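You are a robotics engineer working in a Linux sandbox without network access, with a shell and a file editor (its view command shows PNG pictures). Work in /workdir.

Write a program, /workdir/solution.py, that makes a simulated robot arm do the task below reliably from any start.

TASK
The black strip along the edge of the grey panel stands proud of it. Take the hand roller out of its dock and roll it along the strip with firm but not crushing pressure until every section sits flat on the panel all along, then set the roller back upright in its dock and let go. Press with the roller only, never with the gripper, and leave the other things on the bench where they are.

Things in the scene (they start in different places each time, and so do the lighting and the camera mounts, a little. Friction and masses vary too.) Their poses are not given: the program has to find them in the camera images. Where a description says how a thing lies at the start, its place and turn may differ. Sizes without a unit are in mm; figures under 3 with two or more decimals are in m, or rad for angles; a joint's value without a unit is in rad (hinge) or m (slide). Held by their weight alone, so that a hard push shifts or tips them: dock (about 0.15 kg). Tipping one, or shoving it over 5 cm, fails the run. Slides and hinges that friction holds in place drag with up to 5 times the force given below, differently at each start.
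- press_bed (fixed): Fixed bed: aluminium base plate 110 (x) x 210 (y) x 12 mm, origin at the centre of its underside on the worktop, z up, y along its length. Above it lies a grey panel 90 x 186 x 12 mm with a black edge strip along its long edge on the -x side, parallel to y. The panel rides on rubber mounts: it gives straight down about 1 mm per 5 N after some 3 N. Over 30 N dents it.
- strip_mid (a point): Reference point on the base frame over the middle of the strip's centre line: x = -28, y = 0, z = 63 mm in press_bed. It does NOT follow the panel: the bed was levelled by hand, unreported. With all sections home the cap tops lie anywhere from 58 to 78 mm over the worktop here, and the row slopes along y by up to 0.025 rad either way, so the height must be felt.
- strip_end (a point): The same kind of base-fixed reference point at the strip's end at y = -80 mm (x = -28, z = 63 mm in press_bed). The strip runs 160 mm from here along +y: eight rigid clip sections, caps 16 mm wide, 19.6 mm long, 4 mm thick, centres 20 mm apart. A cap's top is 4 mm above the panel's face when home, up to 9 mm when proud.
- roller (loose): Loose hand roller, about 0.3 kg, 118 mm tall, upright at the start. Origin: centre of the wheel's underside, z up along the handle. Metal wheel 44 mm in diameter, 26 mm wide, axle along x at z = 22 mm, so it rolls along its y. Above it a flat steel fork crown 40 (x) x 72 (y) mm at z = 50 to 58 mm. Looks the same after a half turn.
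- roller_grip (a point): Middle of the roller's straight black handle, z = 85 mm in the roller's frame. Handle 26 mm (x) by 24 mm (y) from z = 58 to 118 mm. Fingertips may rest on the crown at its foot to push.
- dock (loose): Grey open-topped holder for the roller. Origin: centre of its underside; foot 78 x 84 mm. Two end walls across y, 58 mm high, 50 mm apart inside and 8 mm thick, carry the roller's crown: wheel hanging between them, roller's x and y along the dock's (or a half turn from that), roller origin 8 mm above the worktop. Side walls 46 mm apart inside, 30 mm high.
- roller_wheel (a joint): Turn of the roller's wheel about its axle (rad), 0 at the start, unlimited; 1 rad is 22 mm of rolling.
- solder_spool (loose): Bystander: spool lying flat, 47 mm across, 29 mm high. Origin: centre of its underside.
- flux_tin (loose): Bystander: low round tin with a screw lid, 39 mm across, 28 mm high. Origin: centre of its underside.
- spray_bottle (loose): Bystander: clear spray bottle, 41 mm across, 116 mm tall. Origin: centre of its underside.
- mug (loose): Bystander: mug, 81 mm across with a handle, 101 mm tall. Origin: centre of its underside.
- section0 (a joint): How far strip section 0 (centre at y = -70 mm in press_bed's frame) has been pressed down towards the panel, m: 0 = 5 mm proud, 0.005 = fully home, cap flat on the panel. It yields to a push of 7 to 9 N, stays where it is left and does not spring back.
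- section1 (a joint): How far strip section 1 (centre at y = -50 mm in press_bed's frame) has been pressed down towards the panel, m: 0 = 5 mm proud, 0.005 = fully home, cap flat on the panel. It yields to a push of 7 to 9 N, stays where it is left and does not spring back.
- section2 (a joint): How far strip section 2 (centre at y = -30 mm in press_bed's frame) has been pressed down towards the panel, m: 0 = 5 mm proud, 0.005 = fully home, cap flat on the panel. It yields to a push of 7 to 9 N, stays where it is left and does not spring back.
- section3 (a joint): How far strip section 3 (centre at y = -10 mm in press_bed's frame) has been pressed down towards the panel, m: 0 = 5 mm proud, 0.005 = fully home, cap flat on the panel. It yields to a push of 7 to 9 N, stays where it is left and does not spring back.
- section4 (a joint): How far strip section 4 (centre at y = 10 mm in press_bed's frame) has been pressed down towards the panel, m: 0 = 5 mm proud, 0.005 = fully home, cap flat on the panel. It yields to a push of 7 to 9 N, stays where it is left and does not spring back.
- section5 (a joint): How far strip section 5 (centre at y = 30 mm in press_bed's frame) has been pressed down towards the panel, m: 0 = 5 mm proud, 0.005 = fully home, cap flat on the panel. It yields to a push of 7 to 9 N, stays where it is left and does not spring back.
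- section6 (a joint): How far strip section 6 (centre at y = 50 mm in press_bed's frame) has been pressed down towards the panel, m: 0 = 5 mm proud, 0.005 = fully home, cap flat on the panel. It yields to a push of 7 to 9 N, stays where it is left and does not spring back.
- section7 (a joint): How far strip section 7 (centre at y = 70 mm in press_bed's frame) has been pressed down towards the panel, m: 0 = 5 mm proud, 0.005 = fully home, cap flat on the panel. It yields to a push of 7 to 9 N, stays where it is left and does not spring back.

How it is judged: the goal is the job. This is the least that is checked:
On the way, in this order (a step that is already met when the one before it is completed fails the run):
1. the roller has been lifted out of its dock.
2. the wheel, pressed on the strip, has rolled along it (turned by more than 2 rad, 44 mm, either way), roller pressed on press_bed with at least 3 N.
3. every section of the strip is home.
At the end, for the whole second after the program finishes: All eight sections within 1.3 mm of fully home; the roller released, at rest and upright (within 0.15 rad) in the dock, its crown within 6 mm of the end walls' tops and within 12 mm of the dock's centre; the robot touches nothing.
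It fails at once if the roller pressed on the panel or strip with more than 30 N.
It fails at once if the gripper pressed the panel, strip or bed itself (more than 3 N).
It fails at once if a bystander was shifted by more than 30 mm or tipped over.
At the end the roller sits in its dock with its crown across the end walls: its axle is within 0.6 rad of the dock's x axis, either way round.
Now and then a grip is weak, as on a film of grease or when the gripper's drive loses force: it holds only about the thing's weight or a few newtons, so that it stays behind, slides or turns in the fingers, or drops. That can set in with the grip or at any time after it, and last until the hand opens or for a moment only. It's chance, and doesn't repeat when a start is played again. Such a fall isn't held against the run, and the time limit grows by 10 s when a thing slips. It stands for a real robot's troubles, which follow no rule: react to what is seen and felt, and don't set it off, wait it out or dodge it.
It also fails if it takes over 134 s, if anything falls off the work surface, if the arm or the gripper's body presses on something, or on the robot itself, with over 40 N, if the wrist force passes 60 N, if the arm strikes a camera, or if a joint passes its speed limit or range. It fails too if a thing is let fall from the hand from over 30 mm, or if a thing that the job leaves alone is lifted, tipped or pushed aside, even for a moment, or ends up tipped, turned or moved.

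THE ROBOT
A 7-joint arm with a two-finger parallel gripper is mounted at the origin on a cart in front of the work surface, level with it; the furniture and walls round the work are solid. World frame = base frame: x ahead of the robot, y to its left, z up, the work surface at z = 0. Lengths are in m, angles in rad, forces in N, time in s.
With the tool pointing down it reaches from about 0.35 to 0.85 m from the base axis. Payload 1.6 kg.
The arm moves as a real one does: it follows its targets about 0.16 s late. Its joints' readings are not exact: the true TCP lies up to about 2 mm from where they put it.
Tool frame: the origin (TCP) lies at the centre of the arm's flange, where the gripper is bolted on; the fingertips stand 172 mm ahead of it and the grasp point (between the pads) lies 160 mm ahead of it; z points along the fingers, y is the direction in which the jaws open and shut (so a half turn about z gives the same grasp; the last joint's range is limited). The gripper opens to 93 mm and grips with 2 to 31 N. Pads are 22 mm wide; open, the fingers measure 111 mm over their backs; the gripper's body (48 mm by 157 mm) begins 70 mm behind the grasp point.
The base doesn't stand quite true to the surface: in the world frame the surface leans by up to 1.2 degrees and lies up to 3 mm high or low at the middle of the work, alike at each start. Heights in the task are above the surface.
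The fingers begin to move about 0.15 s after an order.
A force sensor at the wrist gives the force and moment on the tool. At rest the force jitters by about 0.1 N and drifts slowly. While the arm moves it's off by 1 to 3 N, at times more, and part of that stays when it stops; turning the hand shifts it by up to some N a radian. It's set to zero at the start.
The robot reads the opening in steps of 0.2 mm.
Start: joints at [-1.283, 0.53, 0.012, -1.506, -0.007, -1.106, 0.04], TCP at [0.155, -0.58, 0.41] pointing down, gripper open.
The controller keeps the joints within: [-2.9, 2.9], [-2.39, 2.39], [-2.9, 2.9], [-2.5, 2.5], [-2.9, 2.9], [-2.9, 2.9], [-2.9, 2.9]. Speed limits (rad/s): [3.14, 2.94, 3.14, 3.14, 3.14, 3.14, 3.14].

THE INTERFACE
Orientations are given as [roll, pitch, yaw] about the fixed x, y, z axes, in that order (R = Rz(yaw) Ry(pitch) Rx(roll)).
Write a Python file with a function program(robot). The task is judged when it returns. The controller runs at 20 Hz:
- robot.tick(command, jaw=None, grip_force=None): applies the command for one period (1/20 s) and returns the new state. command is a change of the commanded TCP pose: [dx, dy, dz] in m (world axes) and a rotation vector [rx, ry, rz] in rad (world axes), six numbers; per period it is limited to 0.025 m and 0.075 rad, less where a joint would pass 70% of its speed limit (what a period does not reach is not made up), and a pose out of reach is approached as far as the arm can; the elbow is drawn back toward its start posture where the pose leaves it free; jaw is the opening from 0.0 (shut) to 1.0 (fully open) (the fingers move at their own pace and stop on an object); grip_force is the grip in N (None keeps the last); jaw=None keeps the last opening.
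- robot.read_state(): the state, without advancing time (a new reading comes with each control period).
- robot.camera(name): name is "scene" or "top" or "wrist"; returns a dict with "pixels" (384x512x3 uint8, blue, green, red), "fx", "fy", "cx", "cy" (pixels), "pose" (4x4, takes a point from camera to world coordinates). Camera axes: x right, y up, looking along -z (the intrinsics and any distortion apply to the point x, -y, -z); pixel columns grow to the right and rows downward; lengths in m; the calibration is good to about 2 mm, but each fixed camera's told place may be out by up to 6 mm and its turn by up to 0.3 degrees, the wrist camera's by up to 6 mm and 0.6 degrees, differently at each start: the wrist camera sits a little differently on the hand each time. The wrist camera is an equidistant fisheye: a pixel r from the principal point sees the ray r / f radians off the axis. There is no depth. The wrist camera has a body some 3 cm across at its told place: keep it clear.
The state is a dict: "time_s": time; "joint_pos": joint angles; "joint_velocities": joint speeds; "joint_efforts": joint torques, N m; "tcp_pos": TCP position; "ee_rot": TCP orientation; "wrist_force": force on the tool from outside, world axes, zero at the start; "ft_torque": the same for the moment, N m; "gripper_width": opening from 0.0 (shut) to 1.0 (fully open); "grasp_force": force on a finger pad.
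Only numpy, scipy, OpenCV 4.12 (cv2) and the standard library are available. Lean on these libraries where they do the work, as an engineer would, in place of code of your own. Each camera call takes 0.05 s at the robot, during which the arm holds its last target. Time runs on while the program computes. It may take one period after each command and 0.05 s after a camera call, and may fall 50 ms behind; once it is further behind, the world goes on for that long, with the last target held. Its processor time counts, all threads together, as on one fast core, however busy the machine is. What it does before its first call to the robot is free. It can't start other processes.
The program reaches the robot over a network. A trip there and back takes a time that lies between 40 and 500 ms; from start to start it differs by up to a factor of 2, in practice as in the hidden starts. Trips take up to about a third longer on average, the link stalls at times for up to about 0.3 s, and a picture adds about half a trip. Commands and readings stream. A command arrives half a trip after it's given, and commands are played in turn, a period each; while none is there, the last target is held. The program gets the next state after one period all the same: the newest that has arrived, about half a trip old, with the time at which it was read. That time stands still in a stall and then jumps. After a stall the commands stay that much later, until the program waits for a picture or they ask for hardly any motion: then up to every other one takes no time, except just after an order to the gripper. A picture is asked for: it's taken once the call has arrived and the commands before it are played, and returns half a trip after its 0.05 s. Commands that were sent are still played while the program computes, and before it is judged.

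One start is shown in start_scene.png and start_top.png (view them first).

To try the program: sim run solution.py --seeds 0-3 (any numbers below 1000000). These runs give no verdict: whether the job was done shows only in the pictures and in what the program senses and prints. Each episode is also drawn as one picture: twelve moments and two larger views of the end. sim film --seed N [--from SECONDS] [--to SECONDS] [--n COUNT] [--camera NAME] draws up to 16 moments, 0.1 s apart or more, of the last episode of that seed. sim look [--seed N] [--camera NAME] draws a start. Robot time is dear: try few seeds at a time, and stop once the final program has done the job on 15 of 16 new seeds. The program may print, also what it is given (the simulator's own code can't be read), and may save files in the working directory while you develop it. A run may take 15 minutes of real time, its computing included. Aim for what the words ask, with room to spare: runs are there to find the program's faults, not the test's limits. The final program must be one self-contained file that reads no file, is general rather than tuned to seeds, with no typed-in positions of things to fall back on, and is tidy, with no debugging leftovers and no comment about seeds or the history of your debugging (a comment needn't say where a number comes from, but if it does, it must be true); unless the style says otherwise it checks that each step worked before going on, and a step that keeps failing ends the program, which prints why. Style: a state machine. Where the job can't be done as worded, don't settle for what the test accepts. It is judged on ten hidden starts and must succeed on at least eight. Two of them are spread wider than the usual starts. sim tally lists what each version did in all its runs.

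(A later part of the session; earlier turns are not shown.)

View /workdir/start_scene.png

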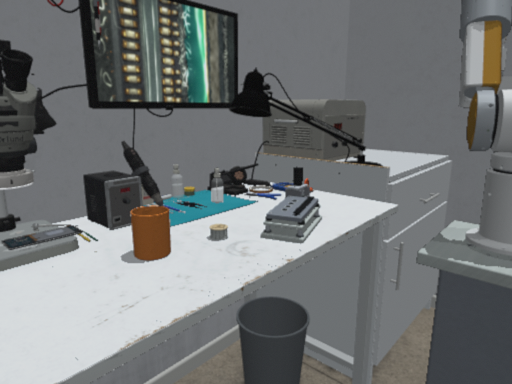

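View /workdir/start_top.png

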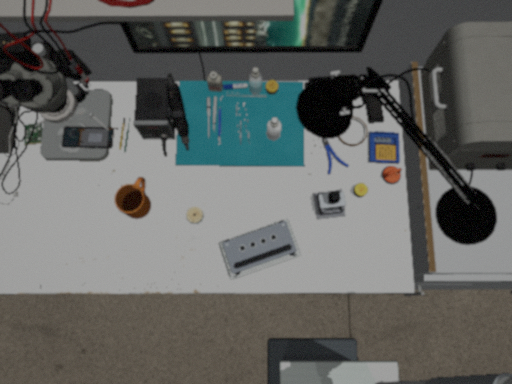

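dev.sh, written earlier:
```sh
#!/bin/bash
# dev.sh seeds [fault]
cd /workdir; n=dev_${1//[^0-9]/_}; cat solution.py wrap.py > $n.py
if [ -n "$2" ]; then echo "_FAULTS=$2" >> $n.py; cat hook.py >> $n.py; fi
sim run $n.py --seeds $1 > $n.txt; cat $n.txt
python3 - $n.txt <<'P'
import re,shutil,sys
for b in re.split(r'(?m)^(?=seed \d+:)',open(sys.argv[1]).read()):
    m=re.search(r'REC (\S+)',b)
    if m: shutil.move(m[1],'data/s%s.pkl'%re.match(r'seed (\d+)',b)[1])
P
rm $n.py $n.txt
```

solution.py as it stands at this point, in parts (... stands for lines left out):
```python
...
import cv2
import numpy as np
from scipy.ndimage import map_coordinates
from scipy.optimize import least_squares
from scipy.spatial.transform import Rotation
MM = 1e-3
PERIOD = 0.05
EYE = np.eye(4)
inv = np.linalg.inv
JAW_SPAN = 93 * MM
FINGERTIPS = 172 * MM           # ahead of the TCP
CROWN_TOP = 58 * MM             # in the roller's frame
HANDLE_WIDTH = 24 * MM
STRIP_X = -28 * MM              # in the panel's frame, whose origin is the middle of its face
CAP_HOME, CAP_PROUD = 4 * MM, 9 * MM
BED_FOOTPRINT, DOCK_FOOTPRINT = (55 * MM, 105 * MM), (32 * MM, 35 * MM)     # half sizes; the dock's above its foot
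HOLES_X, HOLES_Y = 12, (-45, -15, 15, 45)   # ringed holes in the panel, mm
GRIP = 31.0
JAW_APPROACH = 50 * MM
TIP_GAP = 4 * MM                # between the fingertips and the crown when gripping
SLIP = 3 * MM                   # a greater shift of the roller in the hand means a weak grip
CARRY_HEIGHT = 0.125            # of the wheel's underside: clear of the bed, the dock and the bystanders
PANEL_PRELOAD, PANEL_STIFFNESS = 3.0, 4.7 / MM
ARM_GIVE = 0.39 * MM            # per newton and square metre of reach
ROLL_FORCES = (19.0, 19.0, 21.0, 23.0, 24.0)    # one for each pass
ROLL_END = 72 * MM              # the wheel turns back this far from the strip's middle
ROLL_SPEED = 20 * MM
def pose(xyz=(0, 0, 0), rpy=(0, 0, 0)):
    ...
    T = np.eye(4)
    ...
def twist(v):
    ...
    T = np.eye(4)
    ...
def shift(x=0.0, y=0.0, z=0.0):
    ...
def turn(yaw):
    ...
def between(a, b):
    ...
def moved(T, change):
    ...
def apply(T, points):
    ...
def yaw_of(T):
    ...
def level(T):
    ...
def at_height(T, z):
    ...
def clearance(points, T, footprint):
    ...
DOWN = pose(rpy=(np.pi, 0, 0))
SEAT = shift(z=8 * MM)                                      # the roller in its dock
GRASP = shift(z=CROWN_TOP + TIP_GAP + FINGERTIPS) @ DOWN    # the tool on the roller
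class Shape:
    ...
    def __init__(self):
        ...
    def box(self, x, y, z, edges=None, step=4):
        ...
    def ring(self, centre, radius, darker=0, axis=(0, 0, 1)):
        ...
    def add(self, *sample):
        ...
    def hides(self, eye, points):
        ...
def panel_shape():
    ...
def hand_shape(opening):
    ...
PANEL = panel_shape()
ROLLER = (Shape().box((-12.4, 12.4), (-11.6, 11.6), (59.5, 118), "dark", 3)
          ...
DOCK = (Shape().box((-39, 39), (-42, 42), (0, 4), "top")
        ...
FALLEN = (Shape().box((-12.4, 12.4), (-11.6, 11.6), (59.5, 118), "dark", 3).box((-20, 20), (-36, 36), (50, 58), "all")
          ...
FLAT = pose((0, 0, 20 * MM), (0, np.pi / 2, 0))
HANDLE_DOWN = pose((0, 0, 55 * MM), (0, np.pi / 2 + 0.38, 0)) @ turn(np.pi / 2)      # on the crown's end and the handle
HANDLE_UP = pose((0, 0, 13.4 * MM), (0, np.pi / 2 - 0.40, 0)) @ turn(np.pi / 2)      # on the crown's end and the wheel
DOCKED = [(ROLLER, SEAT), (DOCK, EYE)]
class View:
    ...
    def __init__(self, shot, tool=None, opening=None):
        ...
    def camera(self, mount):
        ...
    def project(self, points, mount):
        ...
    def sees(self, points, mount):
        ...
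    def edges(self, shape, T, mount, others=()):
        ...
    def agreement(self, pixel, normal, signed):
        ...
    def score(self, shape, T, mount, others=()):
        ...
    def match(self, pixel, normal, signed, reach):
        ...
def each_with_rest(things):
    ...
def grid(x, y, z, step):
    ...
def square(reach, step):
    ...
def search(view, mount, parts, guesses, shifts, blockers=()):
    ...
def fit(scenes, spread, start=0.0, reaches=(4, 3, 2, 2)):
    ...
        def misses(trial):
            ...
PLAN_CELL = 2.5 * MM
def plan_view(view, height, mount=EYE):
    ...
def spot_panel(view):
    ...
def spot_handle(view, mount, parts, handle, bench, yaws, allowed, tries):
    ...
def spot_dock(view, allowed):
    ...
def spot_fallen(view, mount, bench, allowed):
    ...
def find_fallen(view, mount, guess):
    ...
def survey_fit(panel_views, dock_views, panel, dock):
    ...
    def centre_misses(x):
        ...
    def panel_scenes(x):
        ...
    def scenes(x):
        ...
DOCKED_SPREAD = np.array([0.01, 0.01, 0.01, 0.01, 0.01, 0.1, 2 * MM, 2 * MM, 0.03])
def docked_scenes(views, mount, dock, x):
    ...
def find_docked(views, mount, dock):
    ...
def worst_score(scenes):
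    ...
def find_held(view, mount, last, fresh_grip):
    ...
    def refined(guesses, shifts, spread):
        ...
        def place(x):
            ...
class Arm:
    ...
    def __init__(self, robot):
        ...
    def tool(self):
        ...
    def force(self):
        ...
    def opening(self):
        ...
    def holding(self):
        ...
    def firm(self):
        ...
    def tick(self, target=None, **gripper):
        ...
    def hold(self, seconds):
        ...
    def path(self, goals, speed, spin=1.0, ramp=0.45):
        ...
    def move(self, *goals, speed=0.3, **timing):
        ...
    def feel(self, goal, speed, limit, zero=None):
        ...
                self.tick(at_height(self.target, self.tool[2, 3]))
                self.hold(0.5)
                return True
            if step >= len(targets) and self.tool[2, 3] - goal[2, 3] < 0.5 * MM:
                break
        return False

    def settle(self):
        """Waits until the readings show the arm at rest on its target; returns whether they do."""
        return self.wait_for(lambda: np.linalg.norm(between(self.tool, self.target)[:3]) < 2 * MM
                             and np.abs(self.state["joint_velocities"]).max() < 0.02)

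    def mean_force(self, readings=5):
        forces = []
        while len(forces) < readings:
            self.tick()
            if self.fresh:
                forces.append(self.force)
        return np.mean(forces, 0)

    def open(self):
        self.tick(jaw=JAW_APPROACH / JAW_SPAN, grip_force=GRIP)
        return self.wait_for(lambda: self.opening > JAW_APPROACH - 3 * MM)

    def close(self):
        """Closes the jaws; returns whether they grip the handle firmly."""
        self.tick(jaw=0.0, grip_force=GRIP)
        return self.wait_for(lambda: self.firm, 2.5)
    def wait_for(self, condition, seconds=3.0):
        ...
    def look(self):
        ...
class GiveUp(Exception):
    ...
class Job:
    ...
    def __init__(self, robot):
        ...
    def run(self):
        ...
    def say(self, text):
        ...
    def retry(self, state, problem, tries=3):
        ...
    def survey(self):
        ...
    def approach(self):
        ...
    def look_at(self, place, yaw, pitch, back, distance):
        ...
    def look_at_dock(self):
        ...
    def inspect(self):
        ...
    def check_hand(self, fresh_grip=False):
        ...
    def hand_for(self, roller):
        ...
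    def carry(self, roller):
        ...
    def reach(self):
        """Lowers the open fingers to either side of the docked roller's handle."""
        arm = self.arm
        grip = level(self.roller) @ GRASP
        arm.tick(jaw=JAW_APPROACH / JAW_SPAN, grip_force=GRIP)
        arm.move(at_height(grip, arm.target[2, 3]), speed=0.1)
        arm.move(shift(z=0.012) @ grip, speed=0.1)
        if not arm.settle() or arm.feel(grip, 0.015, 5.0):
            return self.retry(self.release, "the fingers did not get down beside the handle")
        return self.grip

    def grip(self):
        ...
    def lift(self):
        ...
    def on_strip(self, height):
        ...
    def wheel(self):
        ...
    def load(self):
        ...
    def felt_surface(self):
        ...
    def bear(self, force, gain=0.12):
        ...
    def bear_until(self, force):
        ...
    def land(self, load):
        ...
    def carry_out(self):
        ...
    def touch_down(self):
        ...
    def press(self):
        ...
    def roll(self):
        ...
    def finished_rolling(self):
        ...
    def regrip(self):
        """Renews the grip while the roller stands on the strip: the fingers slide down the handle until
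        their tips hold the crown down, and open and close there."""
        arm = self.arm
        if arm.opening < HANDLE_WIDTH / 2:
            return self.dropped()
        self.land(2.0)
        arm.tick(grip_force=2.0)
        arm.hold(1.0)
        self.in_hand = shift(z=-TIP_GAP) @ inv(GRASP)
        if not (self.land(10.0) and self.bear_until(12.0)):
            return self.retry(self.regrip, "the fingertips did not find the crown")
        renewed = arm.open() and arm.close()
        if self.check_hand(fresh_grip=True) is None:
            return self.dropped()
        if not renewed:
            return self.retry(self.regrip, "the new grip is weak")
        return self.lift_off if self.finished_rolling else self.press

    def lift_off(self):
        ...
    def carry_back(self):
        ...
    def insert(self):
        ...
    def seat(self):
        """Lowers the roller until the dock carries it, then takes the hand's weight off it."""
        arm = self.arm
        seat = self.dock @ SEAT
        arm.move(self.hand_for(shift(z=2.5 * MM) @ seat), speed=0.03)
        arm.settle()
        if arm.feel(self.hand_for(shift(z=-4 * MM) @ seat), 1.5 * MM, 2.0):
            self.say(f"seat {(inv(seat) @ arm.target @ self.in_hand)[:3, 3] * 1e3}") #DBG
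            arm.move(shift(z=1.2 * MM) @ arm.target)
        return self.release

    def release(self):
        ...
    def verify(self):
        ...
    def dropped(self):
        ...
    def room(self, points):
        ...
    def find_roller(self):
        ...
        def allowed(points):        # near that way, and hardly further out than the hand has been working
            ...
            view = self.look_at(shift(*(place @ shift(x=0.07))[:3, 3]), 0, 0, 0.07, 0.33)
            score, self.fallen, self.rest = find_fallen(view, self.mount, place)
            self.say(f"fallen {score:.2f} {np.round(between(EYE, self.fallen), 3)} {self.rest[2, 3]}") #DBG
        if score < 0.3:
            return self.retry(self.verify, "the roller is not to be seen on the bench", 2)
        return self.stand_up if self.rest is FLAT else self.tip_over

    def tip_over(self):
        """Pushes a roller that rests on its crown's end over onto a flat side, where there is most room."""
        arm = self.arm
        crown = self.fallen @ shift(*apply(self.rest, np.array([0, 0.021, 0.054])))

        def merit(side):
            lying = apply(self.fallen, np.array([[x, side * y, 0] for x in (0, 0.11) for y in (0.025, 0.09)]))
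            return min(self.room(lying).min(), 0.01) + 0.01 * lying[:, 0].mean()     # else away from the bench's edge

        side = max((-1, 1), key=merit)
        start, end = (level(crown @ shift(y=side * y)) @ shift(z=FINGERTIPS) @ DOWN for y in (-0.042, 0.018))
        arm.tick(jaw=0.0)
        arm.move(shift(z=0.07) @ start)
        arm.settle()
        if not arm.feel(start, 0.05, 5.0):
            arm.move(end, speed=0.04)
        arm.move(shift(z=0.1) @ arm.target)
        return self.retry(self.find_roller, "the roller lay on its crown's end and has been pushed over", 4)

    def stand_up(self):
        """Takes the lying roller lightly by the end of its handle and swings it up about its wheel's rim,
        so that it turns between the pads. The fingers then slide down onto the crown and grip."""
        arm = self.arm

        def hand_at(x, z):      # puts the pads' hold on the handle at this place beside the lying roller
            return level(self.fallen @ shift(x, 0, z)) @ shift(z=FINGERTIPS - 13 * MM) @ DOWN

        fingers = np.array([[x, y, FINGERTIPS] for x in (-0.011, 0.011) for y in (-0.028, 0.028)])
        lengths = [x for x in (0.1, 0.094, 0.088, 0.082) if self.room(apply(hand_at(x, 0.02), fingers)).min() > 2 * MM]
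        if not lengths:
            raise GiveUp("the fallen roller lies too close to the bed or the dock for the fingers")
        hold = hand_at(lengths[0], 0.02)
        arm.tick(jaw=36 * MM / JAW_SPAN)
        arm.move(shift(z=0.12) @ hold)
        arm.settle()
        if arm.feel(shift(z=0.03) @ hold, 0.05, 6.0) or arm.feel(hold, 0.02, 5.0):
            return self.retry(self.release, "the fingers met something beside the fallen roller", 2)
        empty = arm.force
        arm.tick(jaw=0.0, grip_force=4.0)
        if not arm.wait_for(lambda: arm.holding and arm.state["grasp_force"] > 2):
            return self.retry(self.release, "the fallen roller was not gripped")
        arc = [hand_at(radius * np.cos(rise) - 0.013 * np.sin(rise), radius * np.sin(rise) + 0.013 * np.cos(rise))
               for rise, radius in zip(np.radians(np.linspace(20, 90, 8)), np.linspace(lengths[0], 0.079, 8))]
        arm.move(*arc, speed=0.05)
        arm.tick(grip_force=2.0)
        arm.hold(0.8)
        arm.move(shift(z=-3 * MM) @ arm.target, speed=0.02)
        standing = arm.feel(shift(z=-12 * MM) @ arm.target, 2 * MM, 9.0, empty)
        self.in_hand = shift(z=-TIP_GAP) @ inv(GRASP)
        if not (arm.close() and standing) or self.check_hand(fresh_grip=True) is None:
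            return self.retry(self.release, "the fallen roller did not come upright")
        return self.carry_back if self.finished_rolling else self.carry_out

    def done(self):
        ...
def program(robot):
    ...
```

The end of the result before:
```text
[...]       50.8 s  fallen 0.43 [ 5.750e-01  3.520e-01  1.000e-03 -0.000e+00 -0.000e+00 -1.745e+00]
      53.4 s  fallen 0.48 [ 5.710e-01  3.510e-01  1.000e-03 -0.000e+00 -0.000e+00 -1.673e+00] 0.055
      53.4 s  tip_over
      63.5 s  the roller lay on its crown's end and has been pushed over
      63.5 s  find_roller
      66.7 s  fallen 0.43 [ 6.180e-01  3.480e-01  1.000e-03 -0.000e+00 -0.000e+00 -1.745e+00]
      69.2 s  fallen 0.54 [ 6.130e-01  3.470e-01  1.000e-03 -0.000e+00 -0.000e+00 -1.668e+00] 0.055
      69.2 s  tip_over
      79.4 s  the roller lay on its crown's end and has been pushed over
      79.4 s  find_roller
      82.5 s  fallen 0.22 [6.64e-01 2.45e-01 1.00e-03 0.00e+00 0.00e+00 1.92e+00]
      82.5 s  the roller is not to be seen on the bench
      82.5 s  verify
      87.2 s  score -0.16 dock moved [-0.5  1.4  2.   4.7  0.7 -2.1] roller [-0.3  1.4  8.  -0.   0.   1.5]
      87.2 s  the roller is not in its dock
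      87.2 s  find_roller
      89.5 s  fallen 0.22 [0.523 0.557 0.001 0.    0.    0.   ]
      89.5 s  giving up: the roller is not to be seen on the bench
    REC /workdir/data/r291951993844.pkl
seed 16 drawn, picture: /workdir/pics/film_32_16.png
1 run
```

```bash
cd /workdir; sim film --seed 27 --from 45 --to 59 --n 12 --camera scene; python3 plot.py 27 36 60
```

```text
picture: /workdir/pics/part_1_27.png
```

View /workdir/pics/part_1_27.png

View /workdir/p.png

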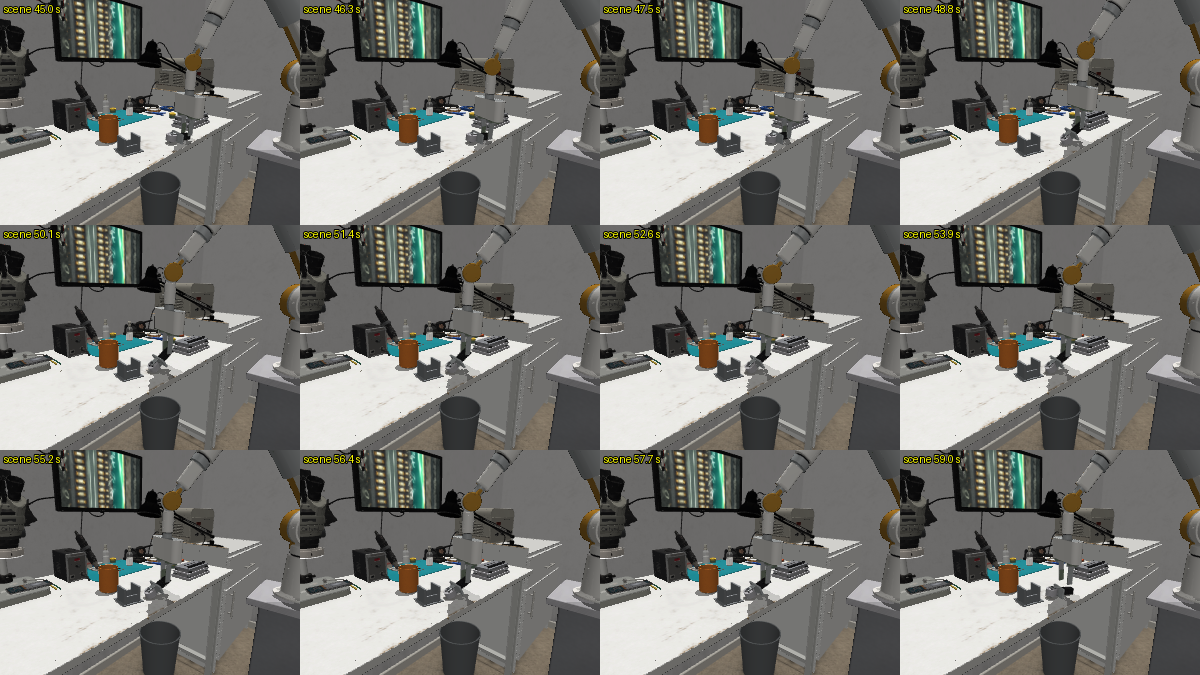

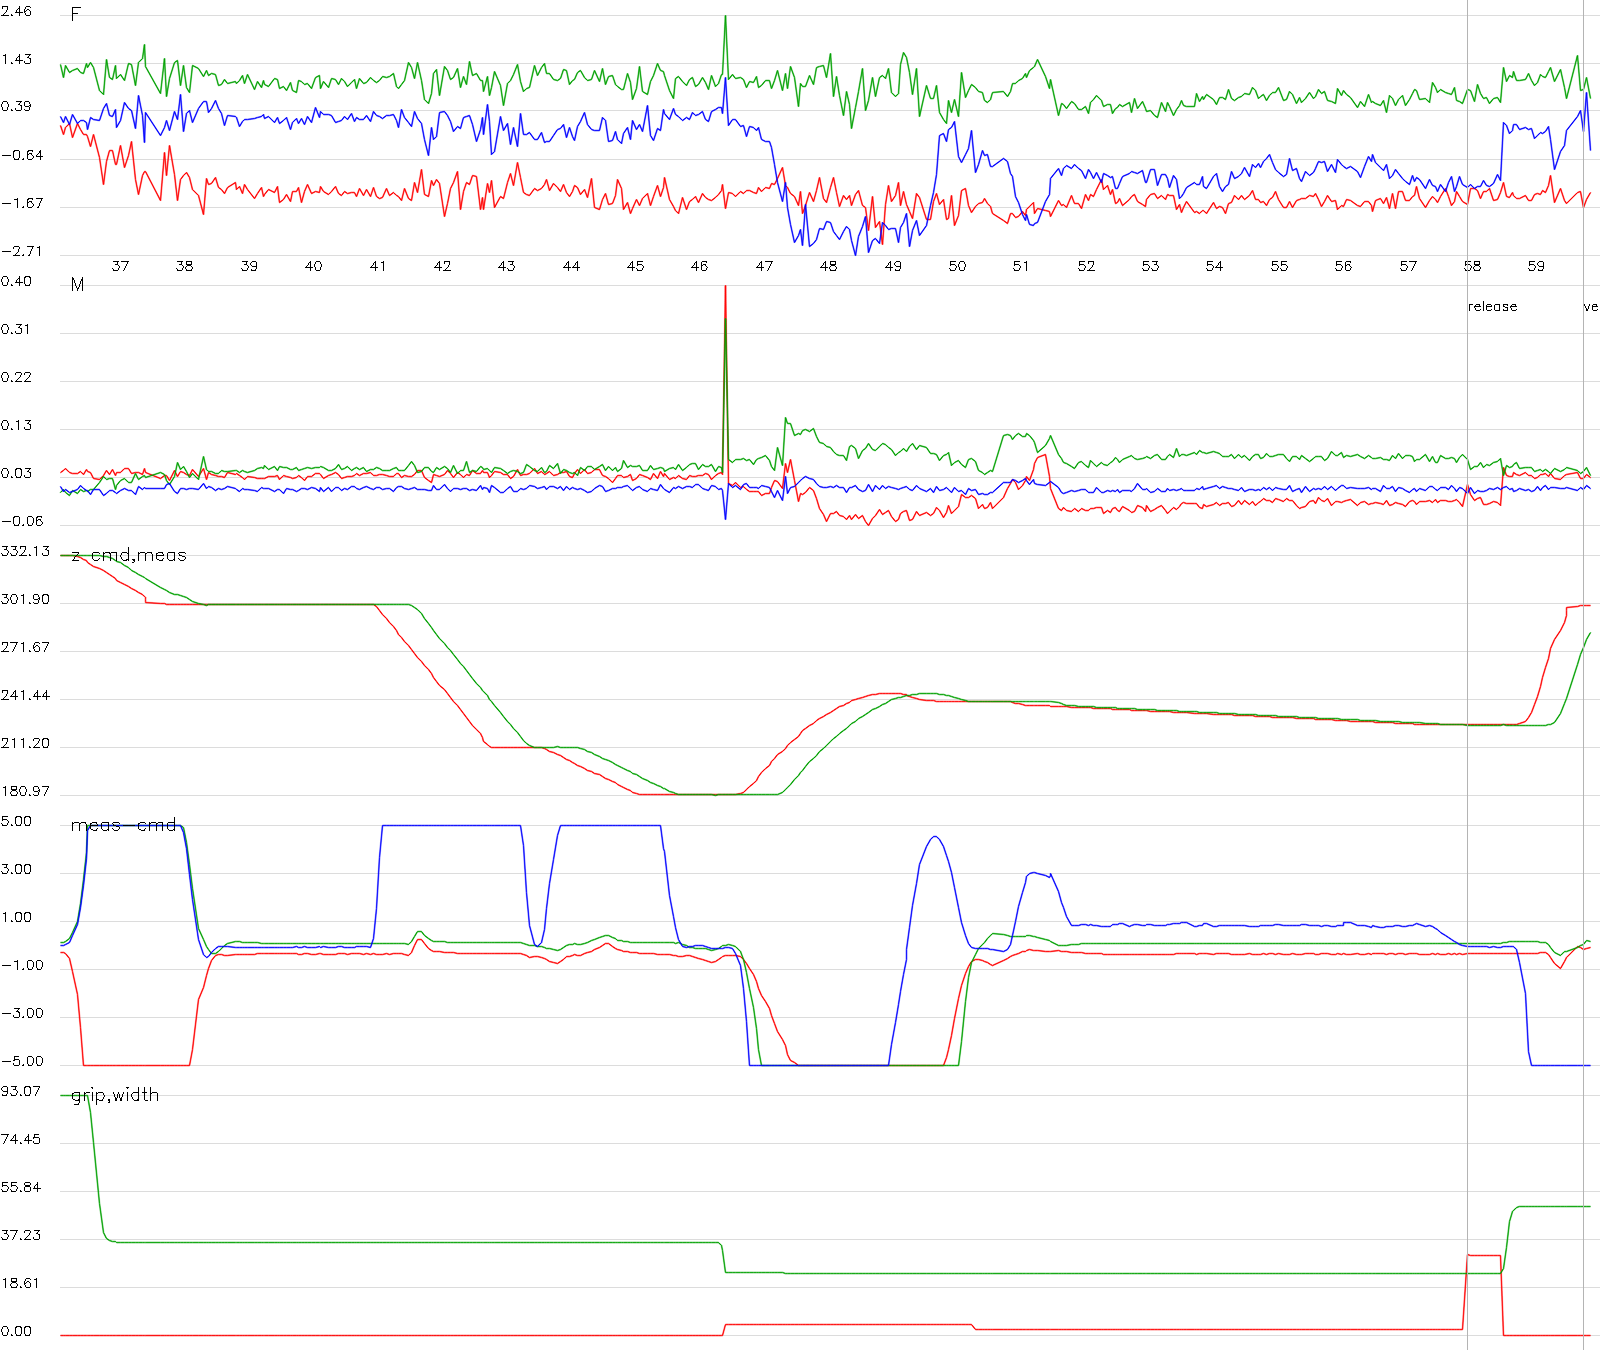

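```bash
cd /workdir; python3 - <<'E'
s=open('solution.py').read()
def rep(a,b,new):
    global s
    i=s.index(a);j=s.index(b,i);s=s[:i]+new+s[j:]
def sub(a,b):
    global s
    assert a in s,a
    s=s.replace(a,b)
rep("    def settle(","    def mean_force",'''    def settle(self):
        """Waits until the readings show the hand on its target; returns whether they do."""
        arrived = self.wait_for(lambda: np.linalg.norm(between(self.tool, self.target)[:3]) < 1.5 * MM)
        self.hold(0.2)
        return arrived

''')
rep("    def mean_force","    def open(","")
rep("    def tip_over(","    def stand_up",'''    def tip_over(self):
        """Takes a roller that rests on its crown's end by the crown and tips it onto a flat side."""
        arm = self.arm
        crown = self.fallen @ shift(*apply(self.rest, np.array([0, 0.012, 0.054])))

        def merit(side):
            lying = apply(self.fallen, np.array([[x, side * y, 0] for x in (0, 0.11) for y in (0.025, 0.09)]))
            return min(self.room(lying).min(), 0.01) - 0.01 * lying[:, 0].mean()     # else away from the clutter

        side = max((-1, 1), key=merit)
        hold = level(crown) @ shift(z=FINGERTIPS) @ DOWN
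        edge = shift(z=4 * MM) @ self.fallen @ shift(y=side * 0.02)
        arm.tick(jaw=60 * MM / JAW_SPAN)
        arm.move(shift(z=0.045) @ hold)
        arm.settle()
        if not arm.feel(hold, 0.04, 5.0):
            arm.tick(jaw=0.0, grip_force=GRIP)
            arm.wait_for(lambda: arm.state["grasp_force"] > GRIP / 2)
            arm.move(shift(z=4 * MM) @ hold,
                     *[edge @ pose(rpy=(-side * angle, 0, 0)) @ inv(edge) @ shift(z=4 * MM) @ hold for angle in (0.25, 0.5, 0.72)],
                     speed=0.15)
            arm.open(70 * MM)
        arm.move(arm.target @ shift(z=-0.07), speed=0.1)
        arm.move(shift(z=0.1) @ hold)
        return self.retry(self.find_roller, "the roller lay on its crown's end and has been tipped flat")

''')
sub('''    def open(self):
        self.tick(jaw=JAW_APPROACH / JAW_SPAN, grip_force=GRIP)
        return self.wait_for(lambda: self.opening > JAW_APPROACH - 3 * MM)''','''    def open(self, opening=JAW_APPROACH):
        self.tick(jaw=opening / JAW_SPAN, grip_force=GRIP)
        return self.wait_for(lambda: self.opening > opening - 3 * MM)''')
sub('''        arm.tick(jaw=0.0, grip_force=4.0)
        if not arm.wait_for(lambda: arm.holding and arm.state["grasp_force"] > 2):''','''        arm.tick(jaw=0.0, grip_force=2.0)
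        if not arm.wait_for(lambda: arm.holding and arm.state["grasp_force"] > 1):''')
sub('''        arm.tick(grip_force=2.0)
        arm.hold(0.8)
        arm.move(shift(z=-3''','''        arm.settle()
        arm.move(shift(z=-3''')
sub("arm.move(shift(z=0.12) @ hold)\n        arm.settle()\n        if arm.feel(shift(z=0.03) @ hold, 0.05, 6.0) or arm.feel(hold, 0.02, 5.0):","arm.move(shift(z=0.09) @ hold)\n        arm.settle()\n        if arm.feel(hold, 0.04, 5.0):")
sub("shift(z=-12 * MM) @ arm.target, 2 * MM, 9.0, empty","shift(z=-10 * MM) @ arm.target, 2 * MM, 9.0, empty")
sub('"the fallen roller did not come upright")','"the fallen roller did not come upright", 2)')
open('solution.py','w').write(s)
E
./dev.sh 27 "[('carry_out',22,'drop')]" > o1.txt &
./dev.sh 16 "[('carry_out',18,'drop')]" > o2.txt & wait; cat o[12].txt
```

```text
seed 27: ran (106.68 s, 2.42 s of it while the program computed)
  peaks (forces smoothed over 0.04 s; joint_speed as a share of its limit): {'wrist_N': 3.96, 'joint_speed': 0.62}
  printed:
       0.0 s  survey
       0.0 s  approach
       2.7 s  inspect
      14.0 s  score 0.55 mount [-3.6 -2.3  1.6  3.3  5.2 -3.1] panel [465.4  38.9  50.6  11.1   9.4 -46.3]
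      14.0 s  dock [ 464.8  499.     2.1    3.9    9.7 -241.4] roller [ -0.1  -0.6   8.   -0.    0.  -12.8]
      14.0 s  reach
      17.8 s  grip
      19.4 s  held 0.57 [ 0.9  0.2 -0.   0.   0.   0. ] F [-1.3  0.3  2.6] grip 30.9 23.9
      19.4 s  lift
      21.2 s  held 0.58 [ 0.9  0.2 -3.3 -0.  -0.  -0. ] F [-0.3  0.9 -3.1] grip 31.0 23.9
      22.7 s  the roller slipped as it was lifted
      22.7 s  reach
      25.7 s  grip
      27.1 s  held 0.56 [ 0.   0.7 -0.   0.  -0.   0. ] F [-0.7  0.6  1.8] grip 30.9 23.9
      27.1 s  lift
      29.0 s  held 0.58 [0.  0.7 0.5 0.  0.  0. ] F [-0.2  1.  -3.3] grip 30.9 23.9
      29.0 s  carry_out
       [fault on] drop
      31.9 s  touch_down
      32.8 s  the roller has fallen from the hand
      32.8 s  release
      34.8 s  verify
      39.0 s  score -0.01 dock moved [  0.9   4.3  -7.1  -7.2 -11.1   9.9] roller [-1.4 -1.8  8.  -0.   0.  -3.1]
      39.0 s  the roller is not in its dock
      39.0 s  find_roller
      41.3 s  fallen 0.49 [0.462 0.312 0.002 0.    0.    1.745]
      43.5 s  fallen 0.56 [0.465 0.314 0.002 0.    0.    1.814] 0.055
      43.5 s  tip_over
      53.3 s  the roller lay on its crown's end and has been tipped flat
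      53.3 s  find_roller
      56.0 s  fallen 0.41 [0.415 0.305 0.002 0.    0.    1.571]
      58.3 s  fallen 0.55 [0.415 0.304 0.002 0.    0.    1.583] 0.02
      58.3 s  stand_up
      77.0 s  the fallen roller did not come upright
      77.0 s  release
      79.0 s  verify
      83.3 s  score -0.10 dock moved [ 0.  -0.3  0.6 -4.  -6.9  3.4] roller [ 0.7  2.   8.   0.  -0.  -3.2]
      83.3 s  the roller is not in its dock
      83.3 s  find_roller
      85.6 s  fallen 0.49 [0.41  0.278 0.002 0.    0.    1.571]
      88.0 s  fallen 0.55 [0.412 0.278 0.002 0.    0.    1.604] 0.02
      88.0 s  stand_up
     105.0 s  giving up: the fallen roller did not come upright
    REC /workdir/data/r851216866760.pkl
seed 27 drawn, picture: /workdir/pics/film_34_27.png
1 run
seed 16: ran (101.92 s, 2.87 s of it while the program computed)
  peaks (forces smoothed over 0.04 s; joint_speed as a share of its limit): {'wrist_N': 5.5, 'joint_speed': 0.6}
  printed:
       0.0 s  survey
       0.0 s  approach
       3.0 s  inspect
      14.9 s  score 0.54 mount [ 0.6  2.9 -1.2  5.4  3.9 -5.1] panel [ 583.9  119.2   62.3   -1.1   10.1 -199.7]
      14.9 s  dock [506.  486.6   2.4   7.2   6.4 281.7] roller [-0.1 -0.4  8.  -0.   0.  -1.6]
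      14.9 s  reach
      19.2 s  grip
      20.9 s  held 0.53 [ 0.9  0.6 -0.   0.  -0.  -0. ] F [0.9 0.2 1.2] grip 30.8 23.9
      20.9 s  lift
      22.9 s  held 0.55 [ 0.9  0.6 -0.4  0.  -0.  -0. ] F [ 0.5  0.8 -3.7] grip 30.8 23.9
      22.9 s  carry_out
       [fault on] drop
      25.4 s  touch_down
      26.4 s  the roller has fallen from the hand
      26.4 s  release
      28.4 s  verify
      32.8 s  score -0.06 dock moved [ -0.7   0.4  -7.7  -2.9 -10.1   3.1] roller [-0.7  1.8  8.  -0.   0.  -2.4]
      32.8 s  the roller is not in its dock
      32.8 s  find_roller
      34.9 s  fallen 0.53 [5.430e-01 3.500e-01 2.000e-03 0.000e+00 0.000e+00 2.443e+00]
      37.5 s  fallen 0.61 [5.390e-01 3.490e-01 2.000e-03 0.000e+00 0.000e+00 2.406e+00] 0.055
      37.5 s  tip_over
      47.4 s  the roller lay on its crown's end and has been tipped flat
      47.4 s  find_roller
      49.8 s  fallen 0.37 [5.000e-01 3.080e-01 2.000e-03 0.000e+00 0.000e+00 2.094e+00]
      52.4 s  fallen 0.49 [5.000e-01 3.090e-01 2.000e-03 0.000e+00 0.000e+00 2.125e+00] 0.02
      52.4 s  stand_up
      69.3 s  the fallen roller did not come upright
      69.3 s  release
      71.3 s  verify
      76.0 s  score -0.05 dock moved [ -0.6   0.2  -6.9  -3.2 -12.    2.7] roller [-0.8  1.9  8.  -0.  -0.  -4.4]
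      76.0 s  the roller is not in its dock
      76.0 s  find_roller
      78.2 s  fallen 0.43 [5.320e-01 2.530e-01 2.000e-03 0.000e+00 0.000e+00 2.094e+00]
      80.9 s  fallen 0.49 [5.310e-01 2.520e-01 2.000e-03 0.000e+00 0.000e+00 2.089e+00] 0.02
      80.9 s  stand_up
     100.1 s  giving up: the fallen roller did not come upright
    REC /workdir/data/r812025015236.pkl
seed 16 drawn, picture: /workdir/pics/film_35_16.png
1 run
```

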